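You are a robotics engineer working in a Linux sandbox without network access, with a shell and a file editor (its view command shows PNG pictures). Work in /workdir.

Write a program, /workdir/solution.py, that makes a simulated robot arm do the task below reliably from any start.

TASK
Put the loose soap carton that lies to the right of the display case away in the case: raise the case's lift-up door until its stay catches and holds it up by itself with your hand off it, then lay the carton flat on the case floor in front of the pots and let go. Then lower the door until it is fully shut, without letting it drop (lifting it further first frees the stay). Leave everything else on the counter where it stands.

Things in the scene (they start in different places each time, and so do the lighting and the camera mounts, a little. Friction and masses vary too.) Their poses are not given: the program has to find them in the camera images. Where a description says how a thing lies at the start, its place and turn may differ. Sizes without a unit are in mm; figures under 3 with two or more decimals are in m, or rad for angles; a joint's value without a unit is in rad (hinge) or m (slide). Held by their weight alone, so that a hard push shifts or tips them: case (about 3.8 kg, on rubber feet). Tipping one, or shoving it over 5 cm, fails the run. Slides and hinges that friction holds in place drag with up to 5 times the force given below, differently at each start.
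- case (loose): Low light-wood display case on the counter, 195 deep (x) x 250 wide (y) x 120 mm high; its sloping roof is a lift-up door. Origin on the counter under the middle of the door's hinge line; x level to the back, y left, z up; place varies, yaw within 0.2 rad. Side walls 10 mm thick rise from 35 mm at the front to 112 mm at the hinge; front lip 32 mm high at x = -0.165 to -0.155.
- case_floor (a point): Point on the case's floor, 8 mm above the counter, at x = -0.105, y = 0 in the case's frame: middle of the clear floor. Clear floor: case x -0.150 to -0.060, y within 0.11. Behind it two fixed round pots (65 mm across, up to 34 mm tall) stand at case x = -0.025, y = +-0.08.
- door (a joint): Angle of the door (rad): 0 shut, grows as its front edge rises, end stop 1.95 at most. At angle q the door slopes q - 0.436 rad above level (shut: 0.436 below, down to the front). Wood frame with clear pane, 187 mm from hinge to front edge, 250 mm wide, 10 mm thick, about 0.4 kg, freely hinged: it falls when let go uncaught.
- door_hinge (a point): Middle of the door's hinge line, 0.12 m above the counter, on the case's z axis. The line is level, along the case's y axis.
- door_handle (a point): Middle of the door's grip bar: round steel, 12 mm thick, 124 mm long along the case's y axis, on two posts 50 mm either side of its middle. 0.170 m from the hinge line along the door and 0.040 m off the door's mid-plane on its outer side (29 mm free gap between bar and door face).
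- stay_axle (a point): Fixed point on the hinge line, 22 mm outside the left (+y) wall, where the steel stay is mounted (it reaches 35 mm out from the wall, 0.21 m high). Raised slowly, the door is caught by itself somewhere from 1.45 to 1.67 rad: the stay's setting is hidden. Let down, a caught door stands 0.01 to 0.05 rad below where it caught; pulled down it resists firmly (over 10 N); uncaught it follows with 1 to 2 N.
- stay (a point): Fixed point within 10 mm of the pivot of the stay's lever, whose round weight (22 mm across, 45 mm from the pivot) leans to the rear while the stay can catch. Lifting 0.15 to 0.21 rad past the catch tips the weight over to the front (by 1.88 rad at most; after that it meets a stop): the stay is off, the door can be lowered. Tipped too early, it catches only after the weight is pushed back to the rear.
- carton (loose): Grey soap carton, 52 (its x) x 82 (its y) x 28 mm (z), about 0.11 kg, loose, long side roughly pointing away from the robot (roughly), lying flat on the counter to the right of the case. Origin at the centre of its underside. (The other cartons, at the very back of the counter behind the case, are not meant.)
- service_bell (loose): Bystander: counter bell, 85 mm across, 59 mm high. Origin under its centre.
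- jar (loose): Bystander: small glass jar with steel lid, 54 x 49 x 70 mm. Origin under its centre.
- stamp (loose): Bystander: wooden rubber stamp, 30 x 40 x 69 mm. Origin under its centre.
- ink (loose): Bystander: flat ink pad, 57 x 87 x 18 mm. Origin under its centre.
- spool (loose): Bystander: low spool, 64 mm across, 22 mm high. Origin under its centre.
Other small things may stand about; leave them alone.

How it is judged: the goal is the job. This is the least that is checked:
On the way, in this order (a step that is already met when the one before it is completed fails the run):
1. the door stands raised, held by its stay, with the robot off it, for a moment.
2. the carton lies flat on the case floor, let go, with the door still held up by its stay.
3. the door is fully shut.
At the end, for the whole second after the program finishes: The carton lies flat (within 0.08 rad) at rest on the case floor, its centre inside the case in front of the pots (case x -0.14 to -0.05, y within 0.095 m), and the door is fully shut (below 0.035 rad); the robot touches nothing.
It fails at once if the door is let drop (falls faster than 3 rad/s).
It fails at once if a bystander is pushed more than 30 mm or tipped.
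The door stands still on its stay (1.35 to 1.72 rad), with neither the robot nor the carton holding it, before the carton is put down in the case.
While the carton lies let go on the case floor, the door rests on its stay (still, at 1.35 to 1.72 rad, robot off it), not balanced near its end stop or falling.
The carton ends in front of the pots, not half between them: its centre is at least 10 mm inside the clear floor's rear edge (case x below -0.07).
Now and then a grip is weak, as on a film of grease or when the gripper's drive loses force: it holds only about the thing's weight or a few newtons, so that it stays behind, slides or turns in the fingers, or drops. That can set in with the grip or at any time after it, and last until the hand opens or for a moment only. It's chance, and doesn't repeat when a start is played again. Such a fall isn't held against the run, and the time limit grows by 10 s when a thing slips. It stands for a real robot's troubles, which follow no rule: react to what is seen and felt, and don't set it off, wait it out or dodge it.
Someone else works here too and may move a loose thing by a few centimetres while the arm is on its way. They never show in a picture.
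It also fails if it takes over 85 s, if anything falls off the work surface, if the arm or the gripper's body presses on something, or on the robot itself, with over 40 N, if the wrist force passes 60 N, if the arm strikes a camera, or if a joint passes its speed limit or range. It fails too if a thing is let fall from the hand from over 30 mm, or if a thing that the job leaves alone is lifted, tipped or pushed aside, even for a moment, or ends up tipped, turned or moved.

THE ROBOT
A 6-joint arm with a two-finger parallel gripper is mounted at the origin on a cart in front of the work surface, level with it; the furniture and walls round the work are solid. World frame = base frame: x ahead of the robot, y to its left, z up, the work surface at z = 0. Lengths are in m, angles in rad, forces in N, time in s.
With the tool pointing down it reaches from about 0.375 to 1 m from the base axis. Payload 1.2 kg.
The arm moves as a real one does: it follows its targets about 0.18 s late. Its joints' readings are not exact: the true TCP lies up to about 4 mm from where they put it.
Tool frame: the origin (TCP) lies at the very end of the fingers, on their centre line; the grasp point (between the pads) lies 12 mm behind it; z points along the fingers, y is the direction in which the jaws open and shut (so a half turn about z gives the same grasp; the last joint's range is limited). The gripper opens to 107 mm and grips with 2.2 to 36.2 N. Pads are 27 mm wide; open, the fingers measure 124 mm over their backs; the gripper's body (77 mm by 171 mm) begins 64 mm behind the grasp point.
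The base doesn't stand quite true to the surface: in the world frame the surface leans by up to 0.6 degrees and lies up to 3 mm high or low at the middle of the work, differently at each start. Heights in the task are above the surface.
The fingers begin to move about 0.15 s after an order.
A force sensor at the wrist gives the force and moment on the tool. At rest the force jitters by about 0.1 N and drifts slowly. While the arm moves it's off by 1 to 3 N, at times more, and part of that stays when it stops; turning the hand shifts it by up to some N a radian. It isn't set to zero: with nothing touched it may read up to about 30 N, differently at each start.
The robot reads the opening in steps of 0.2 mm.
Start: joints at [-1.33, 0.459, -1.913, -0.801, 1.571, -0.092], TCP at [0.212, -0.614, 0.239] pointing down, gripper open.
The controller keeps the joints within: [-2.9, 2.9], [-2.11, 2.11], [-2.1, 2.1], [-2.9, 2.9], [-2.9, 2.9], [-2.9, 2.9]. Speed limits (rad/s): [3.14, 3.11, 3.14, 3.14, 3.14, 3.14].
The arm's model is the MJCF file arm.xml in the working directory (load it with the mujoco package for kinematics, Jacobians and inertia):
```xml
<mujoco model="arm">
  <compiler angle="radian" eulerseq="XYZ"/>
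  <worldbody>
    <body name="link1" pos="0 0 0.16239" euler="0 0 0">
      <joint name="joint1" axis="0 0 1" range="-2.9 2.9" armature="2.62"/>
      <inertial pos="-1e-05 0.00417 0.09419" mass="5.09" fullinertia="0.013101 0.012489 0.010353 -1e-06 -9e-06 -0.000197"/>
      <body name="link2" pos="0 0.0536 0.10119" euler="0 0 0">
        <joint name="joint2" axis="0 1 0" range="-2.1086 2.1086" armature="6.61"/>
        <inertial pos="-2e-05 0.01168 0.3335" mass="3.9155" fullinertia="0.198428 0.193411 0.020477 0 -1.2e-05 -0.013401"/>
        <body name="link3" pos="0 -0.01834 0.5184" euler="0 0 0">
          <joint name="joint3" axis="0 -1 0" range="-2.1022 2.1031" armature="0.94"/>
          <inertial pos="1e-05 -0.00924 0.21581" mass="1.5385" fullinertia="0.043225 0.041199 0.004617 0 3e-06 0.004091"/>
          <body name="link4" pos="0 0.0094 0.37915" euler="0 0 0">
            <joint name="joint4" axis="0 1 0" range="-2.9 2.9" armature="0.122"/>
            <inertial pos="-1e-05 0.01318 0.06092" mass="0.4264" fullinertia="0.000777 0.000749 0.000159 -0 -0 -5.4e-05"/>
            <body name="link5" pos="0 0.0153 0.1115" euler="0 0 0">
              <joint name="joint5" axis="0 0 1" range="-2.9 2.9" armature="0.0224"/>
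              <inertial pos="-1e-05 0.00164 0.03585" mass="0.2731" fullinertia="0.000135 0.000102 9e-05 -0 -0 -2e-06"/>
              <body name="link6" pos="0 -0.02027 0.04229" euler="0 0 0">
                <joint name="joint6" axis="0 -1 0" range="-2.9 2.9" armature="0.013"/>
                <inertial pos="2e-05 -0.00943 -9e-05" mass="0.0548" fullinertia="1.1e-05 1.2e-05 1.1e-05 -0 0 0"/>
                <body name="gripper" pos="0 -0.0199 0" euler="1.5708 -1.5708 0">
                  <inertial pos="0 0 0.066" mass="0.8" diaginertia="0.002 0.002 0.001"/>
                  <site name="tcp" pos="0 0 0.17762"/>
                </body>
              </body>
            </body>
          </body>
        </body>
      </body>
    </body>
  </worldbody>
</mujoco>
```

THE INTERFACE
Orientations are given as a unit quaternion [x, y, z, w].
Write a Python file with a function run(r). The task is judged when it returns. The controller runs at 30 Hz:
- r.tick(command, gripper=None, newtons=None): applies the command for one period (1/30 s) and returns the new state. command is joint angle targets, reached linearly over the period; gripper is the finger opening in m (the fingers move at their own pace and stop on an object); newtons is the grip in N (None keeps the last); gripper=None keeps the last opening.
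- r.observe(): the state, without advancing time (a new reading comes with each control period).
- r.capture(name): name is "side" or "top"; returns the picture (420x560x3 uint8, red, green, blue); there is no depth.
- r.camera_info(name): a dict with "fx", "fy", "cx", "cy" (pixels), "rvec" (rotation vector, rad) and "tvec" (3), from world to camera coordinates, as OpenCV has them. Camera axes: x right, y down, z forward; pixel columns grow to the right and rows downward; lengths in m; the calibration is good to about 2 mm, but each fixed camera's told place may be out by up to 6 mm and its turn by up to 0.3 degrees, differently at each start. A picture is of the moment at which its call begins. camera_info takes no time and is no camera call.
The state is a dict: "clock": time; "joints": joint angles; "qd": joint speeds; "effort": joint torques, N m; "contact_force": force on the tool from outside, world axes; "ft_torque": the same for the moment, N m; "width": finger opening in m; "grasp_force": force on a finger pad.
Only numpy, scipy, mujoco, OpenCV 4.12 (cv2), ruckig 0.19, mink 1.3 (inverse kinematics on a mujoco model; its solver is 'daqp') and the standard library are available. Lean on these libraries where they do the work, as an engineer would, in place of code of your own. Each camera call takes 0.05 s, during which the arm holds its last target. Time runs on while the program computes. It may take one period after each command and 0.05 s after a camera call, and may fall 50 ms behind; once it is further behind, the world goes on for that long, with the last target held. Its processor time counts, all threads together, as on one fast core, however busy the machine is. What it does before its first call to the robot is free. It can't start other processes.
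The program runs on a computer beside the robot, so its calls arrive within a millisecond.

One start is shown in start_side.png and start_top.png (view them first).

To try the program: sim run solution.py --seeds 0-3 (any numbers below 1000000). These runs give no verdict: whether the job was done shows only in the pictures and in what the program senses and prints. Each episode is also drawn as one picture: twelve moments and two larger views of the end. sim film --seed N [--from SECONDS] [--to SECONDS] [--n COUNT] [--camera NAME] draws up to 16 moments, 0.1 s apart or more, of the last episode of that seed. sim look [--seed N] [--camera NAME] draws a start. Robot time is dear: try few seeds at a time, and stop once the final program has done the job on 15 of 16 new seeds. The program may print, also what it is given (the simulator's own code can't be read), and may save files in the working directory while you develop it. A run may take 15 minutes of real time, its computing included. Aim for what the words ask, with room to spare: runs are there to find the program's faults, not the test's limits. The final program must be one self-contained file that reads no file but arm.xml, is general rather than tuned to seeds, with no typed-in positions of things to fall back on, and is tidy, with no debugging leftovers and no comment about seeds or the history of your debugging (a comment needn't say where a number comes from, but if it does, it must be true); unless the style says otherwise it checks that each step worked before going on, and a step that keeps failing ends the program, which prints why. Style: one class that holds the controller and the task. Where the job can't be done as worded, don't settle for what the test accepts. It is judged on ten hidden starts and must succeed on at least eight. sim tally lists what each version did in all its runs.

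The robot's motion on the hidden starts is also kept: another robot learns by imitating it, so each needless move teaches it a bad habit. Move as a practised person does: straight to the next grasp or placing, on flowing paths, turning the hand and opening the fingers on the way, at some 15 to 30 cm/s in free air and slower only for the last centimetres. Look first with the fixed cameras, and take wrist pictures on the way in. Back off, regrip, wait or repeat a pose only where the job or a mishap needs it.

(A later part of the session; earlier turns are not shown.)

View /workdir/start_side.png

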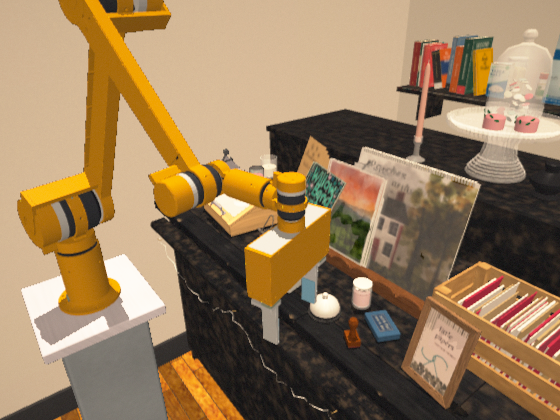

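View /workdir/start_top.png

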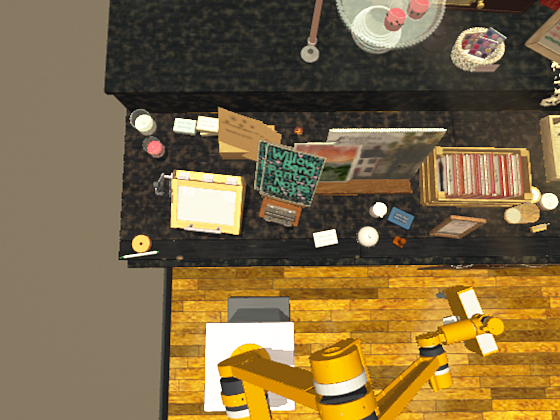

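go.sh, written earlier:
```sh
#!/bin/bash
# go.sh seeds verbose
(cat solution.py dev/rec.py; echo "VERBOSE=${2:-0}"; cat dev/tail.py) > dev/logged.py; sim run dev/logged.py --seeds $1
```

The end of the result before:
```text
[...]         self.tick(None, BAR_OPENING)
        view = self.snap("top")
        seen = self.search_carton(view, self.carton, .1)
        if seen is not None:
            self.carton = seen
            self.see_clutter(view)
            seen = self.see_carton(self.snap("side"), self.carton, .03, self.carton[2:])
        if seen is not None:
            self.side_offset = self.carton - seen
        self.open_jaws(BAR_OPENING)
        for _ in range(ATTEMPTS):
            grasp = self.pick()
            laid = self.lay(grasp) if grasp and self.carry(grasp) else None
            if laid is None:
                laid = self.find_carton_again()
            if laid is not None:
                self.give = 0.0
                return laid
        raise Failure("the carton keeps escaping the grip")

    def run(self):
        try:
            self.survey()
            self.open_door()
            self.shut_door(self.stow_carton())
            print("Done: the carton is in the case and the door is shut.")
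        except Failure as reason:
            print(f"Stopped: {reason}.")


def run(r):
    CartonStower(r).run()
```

```bash
cd /workdir; cat > /tmp/e.py <<'E'
from ed import *
import re
sub("[.25, .055] if","[.25, .055, .001] if")
method('carton_moved','''
    def carton_moved(self):
        """Look again; a carton half hidden by the fingers must have moved further to be believed."""
        seen = self.look_at_carton()
        tolerance = .012 if self.point[2] < .06 else .0055
        if seen is None or np.linalg.norm((seen - self.carton) * (1, 1, .03)) < tolerance:
            return False
        self.carton = seen
        return True
''')
method('shut_door','''
    def shut_door(self, laid):
        """Check on the carton laid at the pose `laid`, then free the stay and lower the door."""
        for _ in range(ATTEMPTS):
            in_case = self.point[2] < HINGE_HEIGHT
            outcome = self.travel(self.way_to_raised_bar(), careful=.02, width=BAR_OPENING, after=.09 * in_case)
            if outcome == "bumped" and self.point[2] < BELOW_RAISED_BAR:
                continue
            if outcome == "done" and laid is not None:
                if not self.carton_in_case(laid):
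                    raise Failure("the carton is not seen where it was laid")
                laid = None
            lowered = outcome == "done" and self.grip_bar(self.rest_angle + .01) and self.lower_door()
            self.back_off_bar()
            if lowered or self.look_at_shut_case() is not None:
                return
            self.update_case(self.see_open_case(self.snap("top")), .015)
        raise Failure("the hand cannot get a lasting grip on the raised door's bar")
''')
sub("if point[2] < .25:","if point[2] < BELOW_RAISED_BAR:")
sub("HIGHEST_LIFT = 1.89\n","HIGHEST_LIFT = 1.89\nBELOW_RAISED_BAR = 0.25         # a hand lower than this must go round the raised door's edge\n")
sub("CATCH_TRIES = (1.56, 1.69, 1.76)  # no step is long enough to pass the catch and tip the weight too","CATCH_TRIES = (1.56, 1.69, 1.76)    # no step is long enough both to pass the catch and to tip the weight")
sub("LIGHT_GRIP = 4.5               #","LIGHT_GRIP = 4.5                #")
sub("CRUISE = 0.28\n","CRUISE = 0.28                   # speed of the grasp point in free air\nNEAR_REACH = 0.43               # about as near to the base as the leaning hand can work\n")
sub("min(point[0], .43)","min(point[0], NEAR_REACH)")
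sub("DOOR_SLOPE = 0.436\n","HALF_WIDTH = 0.125\nDOOR_LENGTH = 0.187\nDOOR_SLOPE = 0.436\n")
sub("LIP_X = -0.155\n","FRONT_X, LIP_X, LIP_TOP = -0.165, -0.155, 0.032\nWALL_TOP = ((FRONT_X, 0.035), (0.0, 0.112))     # x and z of a side wall's top at both ends\n")
method('case_outline','''
    def case_outline(self):
        """Points along the open case's edges: its lip, its walls and pots, and its raised door."""
        def lines(chains):
            pairs = [(np.array(a), np.array(b)) for chain in chains for a, b in zip(chain, chain[1:])]
            points = [np.linspace(a, b, int(np.linalg.norm(b - a) / .003) + 2) for a, b in pairs]
            return self.to_world(self.case, np.vstack(points))

        def door(along, off, y):
            return self.door_point(along, off, y, self.rest_angle)

        w = HALF_WIDTH
        lip = [[(x, -w, LIP_TOP), (x, w, LIP_TOP)] for x in (LIP_X, FRONT_X)]
        walls = [[(x, y, z) for x, z in WALL_TOP] for y in (-w, .01 - w, w - .01)]
        pots = [[(POT_X - POT_RADIUS * np.sin(a), y + POT_RADIUS * np.cos(a), POT_TOP)
                 for a in np.linspace(0, np.pi, 9)] for y in POT_YS]
        frame = [[door(.04, off, -w), door(DOOR_LENGTH, off, -w), door(DOOR_LENGTH, off, w), door(.04, off, w)]
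                 for off in (-.005, .005)]
        pane = [[door(along, -.005, -w), door(along, -.005, w)] for along in (.08, .13)]
        return SimpleNamespace(lip=lines(lip), walls=lines(walls + pots), door=lines(frame + pane))
''')
method('see_shut_case','''
    def see_shut_case(self, view, around, radius, yaws):
        """Pose of the case from the edges of its shut door and pane; None if no shut door is seen."""
        def door(along, y):
            return self.door_point(along, .005, y)

        w, end = HALF_WIDTH, DOOR_LENGTH
        pane_top, pane_end, pane_w = .028, .155, .103
        down, middle = door(1, 0) - door(0, 0), -.07 * X
        corners = np.array([p for y in (-w, w) for p in (door(end, y), door(0, y), (.03, y, HINGE_HEIGHT))])
        edges = np.vstack([
            self.edge(door(end, .07), door(end, w), down, GREEN, 5),
            self.edge(door(end, -.07), door(end, -w), down, GREEN, 5),
            self.edge(door(.09, w), door(end, w), Y, GREEN),
            self.edge(door(0, -w), door(end, -w), -Y, GREEN),
            self.edge((.028, -.11, HINGE_HEIGHT), (.028, .11, HINGE_HEIGHT), X, GREEN),
            self.edge(door(pane_top, -pane_w), door(pane_top, pane_w), -down, BLUE),
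            self.edge(door(pane_end, -pane_w), door(pane_end, pane_w), down, BLUE),
            self.edge(door(pane_top, pane_w), door(pane_end, pane_w), Y, BLUE),
            self.edge(door(pane_top, -pane_w), door(pane_end, -pane_w), -Y, BLUE)])
        rough = self.match_outline(view, self.bright, corners - middle, self.to_world(around, middle), radius, yaws)
        return self.fit_edges(view, np.array([*self.to_world(rough, -middle)[:2], rough[2]]), edges)
''')
sub('''        corners = np.array([(x, y, z) for y in (-.125, .125) for x, top in ((-.165, .032), (.03, .112)) for z in (0, top)])
        edges = np.vstack([self.edge((-.165, -.125, 0), (-.165, .125, 0), -X, 0, 20),
                           self.edge((-.165, -.125, 0), (0, -.125, 0), -Y, 0),
                           self.edge((-.165, .125, .035), (-.09, .125, .07), Y, 0)])
''','''        w = HALF_WIDTH
        corners = np.array([(x, y, z) for y in (-w, w) for x, top in (*WALL_TOP, (.03, .112)) for z in (0, top)])
        edges = np.vstack([self.edge((FRONT_X, -w, 0), (FRONT_X, w, 0), -X, RED, 20),
                           self.edge((FRONT_X, -w, 0), (0, -w, 0), -Y, RED),
                           self.edge((FRONT_X, w, .035), (-.09, w, .07), Y, RED)])
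''')
sub("X, Y, Z = np.eye(3)\n","X, Y, Z = np.eye(3)\nRED, GREEN, BLUE = range(3)\n")
sub('''np.vstack([self.edge((a, -b, 0), (a, b, 0), X, 2, 20), self.edge((-a, b, 0), (a, b, 0), Y, 2, 20),
                           self.edge((-a, b / 2, 0), (-a, b, 0), -X, 2), self.edge((0, -b, 0), (a, -b, 0), -Y, 2)])''','''np.vstack([self.edge((a, -b, 0), (a, b, 0), X, BLUE, 20),
                           self.edge((-a, b, 0), (a, b, 0), Y, BLUE, 20),
                           self.edge((-a, b / 2, 0), (-a, b, 0), -X, BLUE),
                           self.edge((0, -b, 0), (a, -b, 0), -Y, BLUE)])''')
sub("corners.mean(0), 2, round","corners.mean(0), BLUE, round")
sub('''        return np.clip((image[..., 0] - 90) / 50, 0, 1)''','''        """From 0 on the dark counter to 1 on the case."""
        return np.clip((image[..., RED] - 90) / 50, 0, 1)''')
sub('''        red, blue = image[..., 0], image[..., 2]''','''        """From 0 on the counter and on wood to 1 on grey or white."""
        red, blue = image[..., RED], image[..., BLUE]''')
sub('''            return ((local[..., 1] < -.14) | (local[..., 0] < -.18)) & (places[..., 0] < self.case[0]) & (places[..., 0] > .33)
''','''            outside = (local[..., 1] < -HALF_WIDTH - .015) | (local[..., 0] < FRONT_X - .015)
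            return outside & (places[..., 0] < self.case[0]) & (places[..., 0] > NEAR_REACH - .1)

''')
sub('''        lip = CUBE * (.005, .125, .016) + (-.16, 0, .016)
        wall = [(x, y, z) for y in (-.125, -.115) for x, top in ((-.165, .035), (0, .112)) for z in (0, top)]
''','''        lip = list(itertools.product((FRONT_X, LIP_X), (-HALF_WIDTH, HALF_WIDTH), (0, LIP_TOP)))
        wall = [(x, y, z) for y in (-HALF_WIDTH, .01 - HALF_WIDTH) for x, top in WALL_TOP for z in (0, top)]
''')
sub("pose = self.see_carton(view, self.to_world(case, -.095 * X), .11, np.arange(0, np.pi, .2), on_floor, FLOOR_HEIGHT)","pose = self.see_carton(view, self.to_world(case, -.095 * X), .11, ANY_YAW, on_floor, FLOOR_HEIGHT)")
sub("radius, np.arange(0, np.pi, .2), on_counter)","radius, ANY_YAW, on_counter)")
sub("ATTEMPTS = 4\n","ANY_YAW = np.arange(0, np.pi, .2)\nATTEMPTS = 4\n")
sub("light = cv2.morphologyEx((value > np.percentile(value, 25) + 60).astype(np.uint8), cv2.MORPH_OPEN, np.ones((2, 2)))","light = (value > np.percentile(value, 25) + 60).astype(np.uint8)\n        light = cv2.morphologyEx(light, cv2.MORPH_OPEN, np.ones((2, 2)))")
sub("| (case[..., 1] > -.14) & (case[..., 0] > -.18))","| (case[..., 1] > -HALF_WIDTH - .015) & (case[..., 0] > FRONT_X - .015))")
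sub("            elif area > 2e-4:\n","            elif area > 2e-4:                                                 # a small bystander, or a display\n")
sub('''        view = self.snap("top")
        self.calibrate(view)
        self.case = self.see_shut_case(view, np.array([.7, .1, 0]), .35,''','''        """Search the counter in reach for the case, then the stretch to its right for the carton."""
        view = self.snap("top")
        self.calibrate(view)
        self.case = self.see_shut_case(view, np.array([.7, .1, 0]), .35,''')
sub('''        beside = bar + rot @ (-.12, 0, -.09) + .03 * Z
        return [self.lean(beside, self.case[2], DOOR_TILT, np.pi / 2)] + [self.bar_joints(0, back) for back in (.085, .03, 0)]''','''        beside = self.lean(bar + rot @ (-.12, 0, -.09) + .03 * Z, self.case[2], DOOR_TILT, np.pi / 2)
        return [beside] + [self.bar_joints(0, back) for back in (.085, .03, 0)]''')
sub("self.door_point(.187, 0, 0,","self.door_point(DOOR_LENGTH, 0, 0,");sub("self.door_point(.187, 0, -.1,","self.door_point(DOOR_LENGTH, 0, -.1,")
sub('''        between = ahead & (y > here[1]) & (y < touch[1]) & (x < np.interp(y, (here[1], touch[1]), (here[0], touch[0])) + .06)
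''','''        line = (here[1], touch[1]), (here[0], touch[0])
        between = (y > here[1]) & (y < touch[1]) & (x < np.interp(y, *line) + .06)
''')
sub('''                    lane_x = min(x[between].min() - room - grasp.length / 2 - grasp.shift,
                                 np.interp(lane_y, (here[1], touch[1]), (here[0], touch[0])))
''','''                    lane_x = min(x[between].min() - room - grasp.length / 2 - grasp.shift, np.interp(lane_y, *line))
''')
sub('''            arc = [self.pivot_point(grasp, place, rock * (1 - s)) + miss + s * (end - miss) for s in self.ramp(0, 1, 2.5, 12)]''','''            arc = [self.pivot_point(grasp, place, rock * (1 - s)) + miss + s * (end - miss)
                   for s in self.ramp(0, 1, 2.5, 12)]''')
sub('''        limit = np.sqrt((limit ** 2 + 2 * .7 * abs(done - done[:, None])).min(1))
''','''        limit = np.sqrt((limit ** 2 + 2 * .7 * abs(done - done[:, None])).min(1))    # brake ahead of slow stretches
''')
sub('''    def open_door(self):
''','''    def open_door(self):
        """Ends with the door caught by its stay and the hand still on the bar."""
''')
E
PYTHONPATH=dev python /tmp/e.py; awk 'length>120{print FNR": "length}' solution.py; export OMP_NUM_THREADS=1; python dev/chk.py 4; dev/go.sh 14-17; for f in $(ls -t data/l_* | head -4); do grep -E "see_carton" $f | cut -c1-70| tr '\n' '|'; echo; done
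```

```text
868: 123
data/r_-0.10007.pkl (array([-0.1143,  0.0011]), np.float64(-0.01)) shut seen: True
data/r_-0.11427.pkl (array([-0.1001,  0.0212]), np.float64(0.98)) shut seen: True
data/r_-0.07516.pkl (array([-0.1011, -0.0054]), np.float64(0.02)) shut seen: True
data/r_-0.09809.pkl (array([-0.1188, -0.0057]), np.float64(-0.03)) shut seen: True
seed 14: ran (33.72 s)
  peaks (forces smoothed over 0.04 s; joint_speed as a share of its limit): {'wrist_N': 10.96, 'joint_speed': 0.48}
  printed:
    Done: the carton is in the case and the door is shut.
    saved data/r_-0.07605.pkl
    4.50 travel -> moved p=[0.4362 0.2316 0.1373]
    12.82 swing -> blocked a=1.594 give=-4.0
    13.08 plan_grasp -> heading=-0.166 tilt=0.838 width=0.082 15ms
    17.12 see_carton -> None 7ms
    17.12 see_carton -> None 7ms
    17.38 plan_place -> centre=[-0.117 -0.02   0.   ] turn=0 tilt=0.873 30ms
    19.08 travel -> moved p=[ 0.4336 -0.1081  0.0871]
    19.08 plan_place -> centre=[-0.117  0.     0.   ] turn=0 tilt=0.908 28ms
    31.18 swing -> blocked a=0.021 give=0.0
seed 15: ran (31.75 s)
  peaks (forces smoothed over 0.04 s; joint_speed as a share of its limit): {'wrist_N': 11.57, 'joint_speed': 0.48}
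  printed:
    Done: the carton is in the case and the door is shut.
    saved data/r_-0.08244.pkl
    12.42 swing -> blocked a=1.607 give=-3.8
    12.68 plan_grasp -> heading=-0.049 tilt=0.775 width=0.082 21ms
    16.18 see_carton -> None 6ms
    16.18 see_carton -> None 4ms
    16.45 plan_place -> centre=[-0.117  0.     0.   ] turn=0 tilt=0.88 61ms
    29.22 swing -> blocked a=0.021 give=0.0
seed 16: ran (32.64 s, 0.09 s of it while the program computed)
  peaks (forces smoothed over 0.04 s; joint_speed as a share of its limit): {'wrist_N': 16.88, 'joint_speed': 0.48}; upsets: ['case was moved 20 mm at 4.0 s']
  printed:
    Done: the carton is in the case and the door is shut.
    saved data/r_-0.09232.pkl
    4.62 travel -> moved p=[0.4726 0.1771 0.1371]
    12.94 swing -> blocked a=1.582 give=-4.0
    13.21 plan_grasp -> heading=-0.504 tilt=0.838 width=0.082 7ms
    17.07 see_carton -> None 3ms
    17.07 see_carton -> None 7ms
    17.34 plan_place -> centre=[-0.117  0.     0.   ] turn=0 tilt=0.838 4ms
    30.11 swing -> blocked a=0.003 give=0.4
seed 17: ran (28.36 s, 0.24 s of it while the program computed)
  peaks (forces smoothed over 0.04 s; joint_speed as a share of its limit): {'wrist_N': 12.54, 'joint_speed': 0.48}
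  printed:
    Done: the carton is in the case and the door is shut.
    saved data/r_-0.07964.pkl
    9.28 swing -> blocked a=1.512 give=-4.0
    9.54 plan_grasp -> heading=0.292 tilt=0.838 width=0.082 7ms
    13.38 see_carton -> None 7ms
    13.38 see_carton -> None 4ms
    13.64 plan_place -> centre=[-0.117 -0.02   0.   ] turn=0 tilt=0.873 19ms
    25.74 swing -> blocked a=0.011 give=2.7
seed 14 drawn, picture: /workdir/pics/film_36_14.png
seed 15 drawn, picture: /workdir/pics/film_36_15.png
seed 16 drawn, picture: /workdir/pics/film_36_16.png
seed 17 drawn, picture: /workdir/pics/film_36_17.png
4 run
0.00 see_carton -> [ 0.44   -0.1919  3.0886] 27ms|12.45 see_carton -> [ 0.4399 -0.1918 -0.0491] 19ms|12.45 see_carton -> [ 0.4335 -0.1986 -0.0553] 9ms|14.38 see_carton -> [ 0.4335 -0.1986 -0.0563] 15ms|15.27 see_carton -> [ 0.4333 -0.1988 -0.0543] 15ms|16.18 see_carton -> None 6ms|16.18 see_carton -> None 4ms|
0.00 see_carton -> [ 0.5024 -0.3025  2.638 ] 40ms|12.97 see_carton -> [ 0.5024 -0.3025  2.6376] 29ms|12.97 see_carton -> [ 0.5073 -0.298   2.6168] 11ms|15.21 see_carton -> [ 0.5072 -0.2982  2.6167] 16ms|16.16 see_carton -> [ 0.5075 -0.2986  2.5985] 15ms|17.07 see_carton -> None 3ms|17.07 see_carton -> None 7ms|
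0.00 see_carton -> [ 0.4775 -0.3068  2.9773] 39ms|12.85 see_carton -> [ 0.4774 -0.3068  2.9753] 24ms|12.85 see_carton -> [ 0.4725 -0.3101  2.9557] 10ms|15.22 see_carton -> [ 0.4725 -0.3101  2.9571] 15ms|16.20 see_carton -> [ 0.4723 -0.3103  2.9544] 15ms|17.12 see_carton -> None 7ms|17.12 see_carton -> None 7ms|
0.00 see_carton -> [ 0.4559 -0.2988  0.2904] 47ms|9.31 see_carton -> [ 0.4561 -0.2988  0.2916] 19ms|9.31 see_carton -> [ 0.4505 -0.3028  0.2988] 3ms|11.51 see_carton -> [ 0.4504 -0.303   0.3048] 12ms|12.46 see_carton -> [ 0.4505 -0.3028  0.3004] 15ms|13.38 see_carton -> None 7ms|13.38 see_carton -> None 4ms|
```

```bash
cd /workdir; grep -E "case|grip" data/l_-0.07605.txt; cat > dev/b.py <<'E'
from chk import *
D,T,view=replay('data/r_-0.07605.pkl');view(0);T.survey();o=[];fe=T.fit_edges
def spy(v,p,e):
    r=fe(v,p,e);print(p,r);px,n,s,fo=T.find_edges(v,r if r is not None else p,e,2);im=cv2.resize((v.image[...,::-1]*(.7+.3*v.free[...,None])).astype('u1'),None,fx=4,fy=4,interpolation=0)
    for u,a,b,m in zip(px,s,fo,T.project(v.camera,T.to_world(r if r is not None else p,e[:,:3]))): cv2.circle(im,((m+.5)*4).astype(int),1,(255,0,0),-1);a and cv2.circle(im,((u+.5)*4).astype(int),2,(0,160,0) if b else (0,0,255),-1)
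    u=(px.mean(0)*4).astype(int);o.append(im[u[1]-200:u[1]+200,u[0]-210:u[0]+210]);return r
T.fit_edges=spy
for i in (0,2,3,4): view(i);T.look_at_shut_case()
cv2.imwrite('o.png',np.hstack(o))
E
python dev/b.py
```

View /workdir/o.png

```text
0.00 see_shut_case -> [ 0.6354  0.2172 -0.0835] 55ms
3.62 see_shut_case -> [ 0.6349  0.2168 -0.088 ] 20ms
4.50 see_shut_case -> [ 0.6337  0.1991 -0.088 ] 12ms
5.22 see_shut_case -> [ 0.6335  0.1992 -0.0854] 12ms
6.33 grip_bar -> True w=0.0116 off=[-0.0013  0.0001  0.    ]
6.33 see_shut_case -> [ 0.6335  0.1992 -0.0853] 7ms
19.08 see_open_case -> [ 0.6345  0.2177 -0.0843] 27ms
25.97 carton_in_case -> True 23ms
26.38 grip_bar -> True w=0.0116 off=[-0.0013  0.0001  0.    ]
[ 0.6317  0.2068 -0.0837] [ 0.6355  0.2172 -0.084 ]
[ 0.6316  0.2033 -0.0837] [ 0.6339  0.199  -0.088 ]
[ 0.6316  0.2033 -0.0837] [ 0.6338  0.1991 -0.0859]
[ 0.6382  0.1986 -0.1537] [ 0.6355  0.2174 -0.0797]
```

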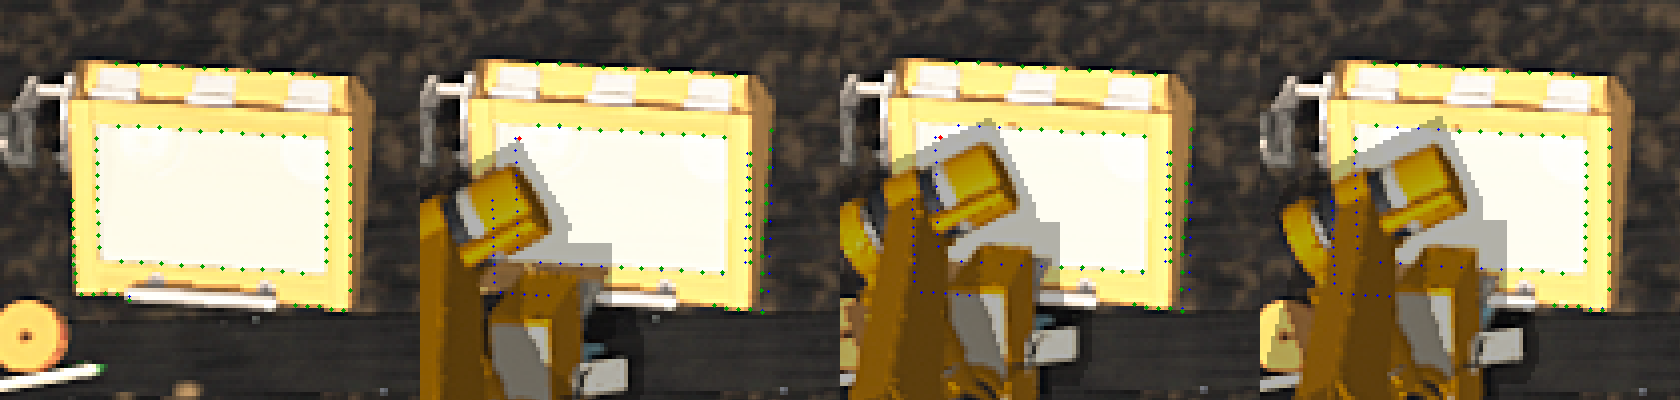

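```bash
cd /workdir; cat > /tmp/e.py <<'E'
from ed import *
sub("[.25, .055, .001] if","[.25, .055] if")
method('carton_moved','''
    def carton_moved(self):
        seen = self.look_at_carton()
        if seen is None or np.linalg.norm((seen - self.carton) * (1, 1, .03)) < .0055:
            return False
        self.carton = seen
        return True
''')
method('fit_edges','''
    def fit_edges(self, view, pose, edges):
        """Refine a pose on the edges in sight. Returns it and the share of them that match, 0 if they don't fix it."""
        for reach in (3, 2):
            pixels, normal, in_sight, found = self.find_edges(view, pose, edges, reach)
            if found.sum() < 14:
                return pose, 0.0
            fit = least_squares(
                lambda p: ((pixels - self.project(view.camera, self.to_world(p, edges[:, :3]))) * normal).sum(1)[found],
                pose, loss="soft_l1", f_scale=.3, x_scale=(.003, .003, .03), ftol=1e-3)
            pose = fit.x
        agree = normal[found][abs(fit.fun) < .9]
        return pose, len(agree) / in_sight.sum() * (np.linalg.eigvalsh(agree.T @ agree)[0] > 4)

    def best_fit(self, view, guesses, edges):
        """The best pose refined from any of the guesses; None if none matches well."""
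        best, best_share = None, .7
        for guess in guesses:
            pose, share = self.fit_edges(view, guess, edges)
            if share > best_share:
                best, best_share = pose, share
            if share > .95:
                break
        return best
''')
sub("corners = np.array([p for y in (-w, w) for p in (door(end, y), door(0, y), (.03, y, HINGE_HEIGHT))])\n","")
sub("door(0, 0), -.07 * X\n                edges","door(0, 0), -.07 * X\n        edges")
sub('''self.bright, corners - middle, self.to_world(around, middle), radius, yaws)
        return self.fit_edges(view, np.array([*self.to_world(rough, -middle)[:2], rough[2]]), edges)''','''self.bright, CASE_HULL - middle, self.to_world(around, middle), radius, yaws)
        guesses = [np.array([*self.to_world(rough, y * Y - middle)[:2], rough[2]]) for y in (0, .01, -.01)]
        return self.best_fit(view, [around] + guesses, edges)''')
sub("        corners = np.array([(x, y, z) for y in (-w, w) for x, top in (*WALL_TOP, (.03, .112)) for z in (0, top)])\n","")
sub('''        pose = self.fit_edges(view, last, edges)
        if pose is None:
            rough = self.match_outline(view, self.bright, corners, last, .05, last[2] + np.arange(-.16, .17, .08))
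            pose = self.fit_edges(view, rough, edges)''','''        pose = self.best_fit(view, [last], edges)
        if pose is None:
            rough = self.match_outline(view, self.bright, CASE_HULL, last, .05, last[2] + np.arange(-.16, .17, .08))
            pose = self.best_fit(view, [rough], edges)''')
sub("return self.fit_edges(view, pose, np.vstack(edges))","return self.best_fit(view, [pose], np.vstack(edges))")
sub("POT_X, POT_YS, POT_RADIUS, POT_TOP =","CASE_HULL = np.array([(x, y, z) for y in (-HALF_WIDTH, HALF_WIDTH)\n                      for x, top in ((FRONT_X, 0.045), (0.0, 0.125), (0.03, 0.12)) for z in (0, top)])\nPOT_X, POT_YS, POT_RADIUS, POT_TOP =")
E
PYTHONPATH=dev python /tmp/e.py; sed -n 865,885p solution.py | awk 'length>120'; cat > dev/b.py <<'E'
from chk import *
rng=np.random.default_rng(1);bad=n=none=0;ts=[]
for k in range(12): make(k)
for f in sorted(glob.glob('data/r_*'),key=os.path.getmtime):
    D,T,view=replay(f);S=[i for i,p in enumerate(D['pics']) if p[0]=='side']
    view(0);T.survey();first=T.case.copy();o=[]
    for i in list(range(1,S[0]-1))+[-2]:
        view(i);T.case=first;a,t=tm(T.look_at_shut_case);ts.append(t);o.append('-' if a is None else '%.0f,%.0f'%tuple((a-first)[:2]*1e3))
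        if a is None: continue
        for _ in range(6):
            th=rng.uniform(0,6.3);T.case=a+[*(rng.uniform(.015,.04)*np.array([np.cos(th),np.sin(th)])),rng.uniform(-.08,.08)];b,t=tm(T.look_at_shut_case);n+=1;ts.append(t)
            none+=b is None;bad+=b is not None and np.linalg.norm((a-b)[:2])>.003
    print(f,*o)
print(n,'none',none,'bad',bad,np.percentile(ts,[50,95]))
E
export OMP_NUM_THREADS=1 OPENBLAS_NUM_THREADS=1; python dev/b.py
```

```text
            if self.state["width"] < grasp.width + .002 and self.state["grasp_force"] > 1 or self.slipped_out(grasp.width):
data/r_-0.08383.pkl -0,-0 -0,0 -0,-0
data/r_-0.08953.pkl -0,0 -0,-0 -0,0
data/r_-0.08777.pkl -0,0 -13,21 -13,21
data/r_-0.08598.pkl -0,-1 -0,0 -0,1 -0,0
data/r_-0.08693.pkl -0,-0 0,-1 0,-1 0,-1
data/r_-0.07753.pkl -0,0 0,-0 17,-9 17,-9
data/r_-0.11714.pkl -0,-0 0,-0 0,0 0,-0
data/r_-0.11149.pkl -0,0 0,-0 0,-1 0,-0
data/r_-0.09031.pkl -0,-0 0,-0 9,13 9,13
data/r_-0.08331.pkl 0,-0 -0,-0 -19,-10 -19,-11
data/r_-0.10007.pkl -0,-0 -0,-0 -0,0 -0,-0
data/r_-0.11427.pkl -0,-0 -0,-0 -0,-0 0,0 0,-0
data/r_-0.07516.pkl -17,-27 -17,-27 -17,-27 -17,-27 -17,-27
data/r_-0.09809.pkl -0,-0 -0,0 -0,0 -0,0 9,0
data/r_-0.07964.pkl -0,-0 -0,0 -0,0 -0,0 -0,0
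data/r_-0.07605.pkl -0,-0 -0,0 -0,0 -0,0 -0,0
data/r_-0.09232.pkl -0,-0 19,-4 19,-4 19,-4 19,-4
data/r_-0.08244.pkl -0,-0 -0,-0 0,-0 0,-0 0,-0
456 none 0 bad 0 [24. 34.]
```

```bash
cd /workdir; cat > /tmp/e.py <<'E'
from ed import *
sub('''            if self.state["width"] < grasp.width + .002 and self.state["grasp_force"] > 1 or self.slipped_out(grasp.width):''','''            gripping = self.state["width"] < grasp.width + .002 and self.state["grasp_force"] > 1
            if gripping or self.slipped_out(grasp.width):''')
E
PYTHONPATH=dev python /tmp/e.py; awk 'length>120' solution.py; sim run solution.py --seeds 100-107
```

```text
seed 100: ran (29.62 s, 0.07 s of it while the program computed)
  peaks (forces smoothed over 0.04 s; joint_speed as a share of its limit): {'wrist_N': 10.24, 'joint_speed': 0.48}
  printed:
    Done: the carton is in the case and the door is shut.
seed 101: ran (31.35 s)
  peaks (forces smoothed over 0.04 s; joint_speed as a share of its limit): {'wrist_N': 11.71, 'joint_speed': 0.48}
  printed:
    Done: the carton is in the case and the door is shut.
seed 102: ran (31.68 s, 0.07 s of it while the program computed)
  peaks (forces smoothed over 0.04 s; joint_speed as a share of its limit): {'wrist_N': 11.11, 'joint_speed': 0.48}; upsets: ['case was moved 26 mm at 4.2 s']
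  printed:
    Done: the carton is in the case and the door is shut.
seed 103: ran (28.12 s, 0.07 s of it while the program computed)
  peaks (forces smoothed over 0.04 s; joint_speed as a share of its limit): {'wrist_N': 11.53, 'joint_speed': 0.48}; upsets: ['case was moved 18 mm at 4.1 s']
  printed:
    Done: the carton is in the case and the door is shut.
seed 104: ran (32.45 s)
  peaks (forces smoothed over 0.04 s; joint_speed as a share of its limit): {'wrist_N': 10.54, 'joint_speed': 0.48}
  printed:
    Done: the carton is in the case and the door is shut.
seed 105: ran (33.87 s, 0.11 s of it while the program computed)
  peaks (forces smoothed over 0.04 s; joint_speed as a share of its limit): {'wrist_N': 46.58, 'joint_speed': 0.48}; upsets: ['case was moved 29 mm at 4.7 s']
  printed:
    Done: the carton is in the case and the door is shut.
seed 106: ran (31.18 s)
  peaks (forces smoothed over 0.04 s; joint_speed as a share of its limit): {'wrist_N': 12.3, 'joint_speed': 0.48}
  printed:
    Done: the carton is in the case and the door is shut.
seed 107: ran (31.98 s)
  peaks (forces smoothed over 0.04 s; joint_speed as a share of its limit): {'wrist_N': 8.68, 'joint_speed': 0.48}
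  printed:
    Done: the carton is in the case and the door is shut.
seed 100 drawn, picture: /workdir/pics/film_44_100.png
seed 101 drawn, picture: /workdir/pics/film_44_101.png
seed 102 drawn, picture: /workdir/pics/film_44_102.png
seed 103 drawn, picture: /workdir/pics/film_44_103.png
seed 104 drawn, picture: /workdir/pics/film_44_104.png
seed 105 drawn, picture: /workdir/pics/film_44_105.png
seed 106 drawn, picture: /workdir/pics/film_44_106.png
seed 107 drawn, picture: /workdir/pics/film_44_107.png
8 run
```

```bash
cd /workdir; sim film --seed 105 --from 4.4 --to 7.4 --n 16 | tee /tmp/o; python -c "
import cv2,numpy as np
im=cv2.imread(open('/tmp/o').read().split()[-1]);print(im.shape)
t=[cv2.resize(im[r*225+45:r*225+135,c*300+70:c*300+170],None,fx=4,fy=4,interpolation=cv2.INTER_CUBIC) for r in range(3) for c in range(4)]
cv2.imwrite('m.png',cv2.convertScaleAbs(np.vstack([np.hstack(t[i:i+4]) for i in (0,4,8)]),alpha=1.5))"
```

View /workdir/m.png

```text
picture: /workdir/pics/part_3_105.png
(900, 1200, 3)
```

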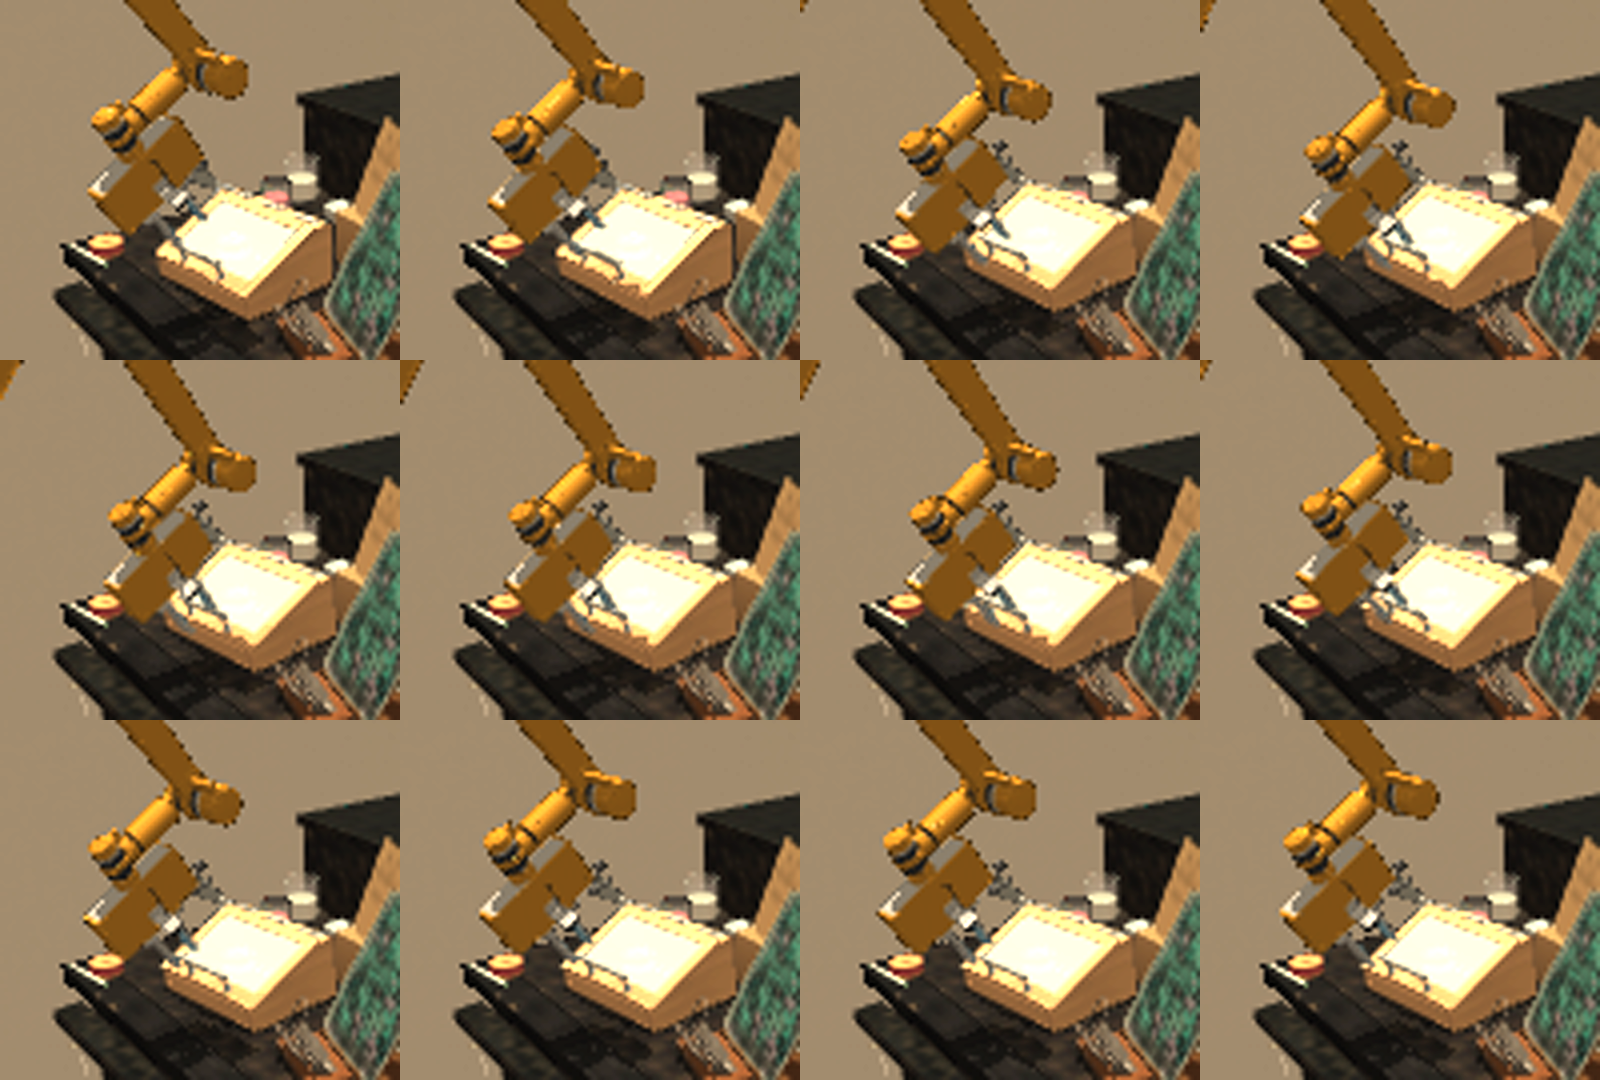

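```bash
cd /workdir; dev/go.sh 105 1 | head -24; f=$(ls -t data/r_* | head -1); python dev/plot.py $f
```

View /workdir/m.png

```text
seed 105: ran (33.83 s)
  peaks (forces smoothed over 0.04 s; joint_speed as a share of its limit): {'wrist_N': 46.67, 'joint_speed': 0.48}; upsets: ['case was moved 29 mm at 4.6 s']
  printed:
    Done: the carton is in the case and the door is shut.
    saved data/r_-0.05481.pkl
    0.00 see_shut_case -> [0.6589 0.1554 0.1444] 55ms
    0.00 see_carton -> [ 0.4393 -0.2521  2.8311] 43ms
    3.68 see_shut_case -> [0.6588 0.1553 0.1425] 17ms
    4.47 see_shut_case -> [0.6588 0.1552 0.1449] 16ms
    5.18 travel -> bumped p=[0.4866 0.1301 0.0899]
    5.95 travel -> done p=[0.4573 0.126  0.1447]
    6.08 see_shut_case -> [0.6808 0.1741 0.1446] 27ms
    6.17 see_shut_case -> [0.6808 0.1741 0.1447] 11ms
    6.78 see_shut_case -> [0.6809 0.1744 0.1476] 15ms
    7.47 see_shut_case -> [0.6808 0.1742 0.1455] 16ms
    7.65 travel -> done p=[0.5122 0.1496 0.083 ]
    8.28 grip_bar -> True w=0.0116 off=[0.0006 0.0001 0.    ]
    8.28 see_shut_case -> [0.681  0.1743 0.1451] 16ms
    10.17 swing -> done a=1.350 give=-4.0
    11.07 swing -> done a=1.560 give=-4.0
    12.47 swing -> done a=1.355 give=-4.0
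    13.87 swing -> done a=1.690 give=-4.0
    14.90 swing -> blocked a=1.566 give=-4.0
    14.93 see_carton -> [ 0.4392 -0.252   2.8297] 18ms
```

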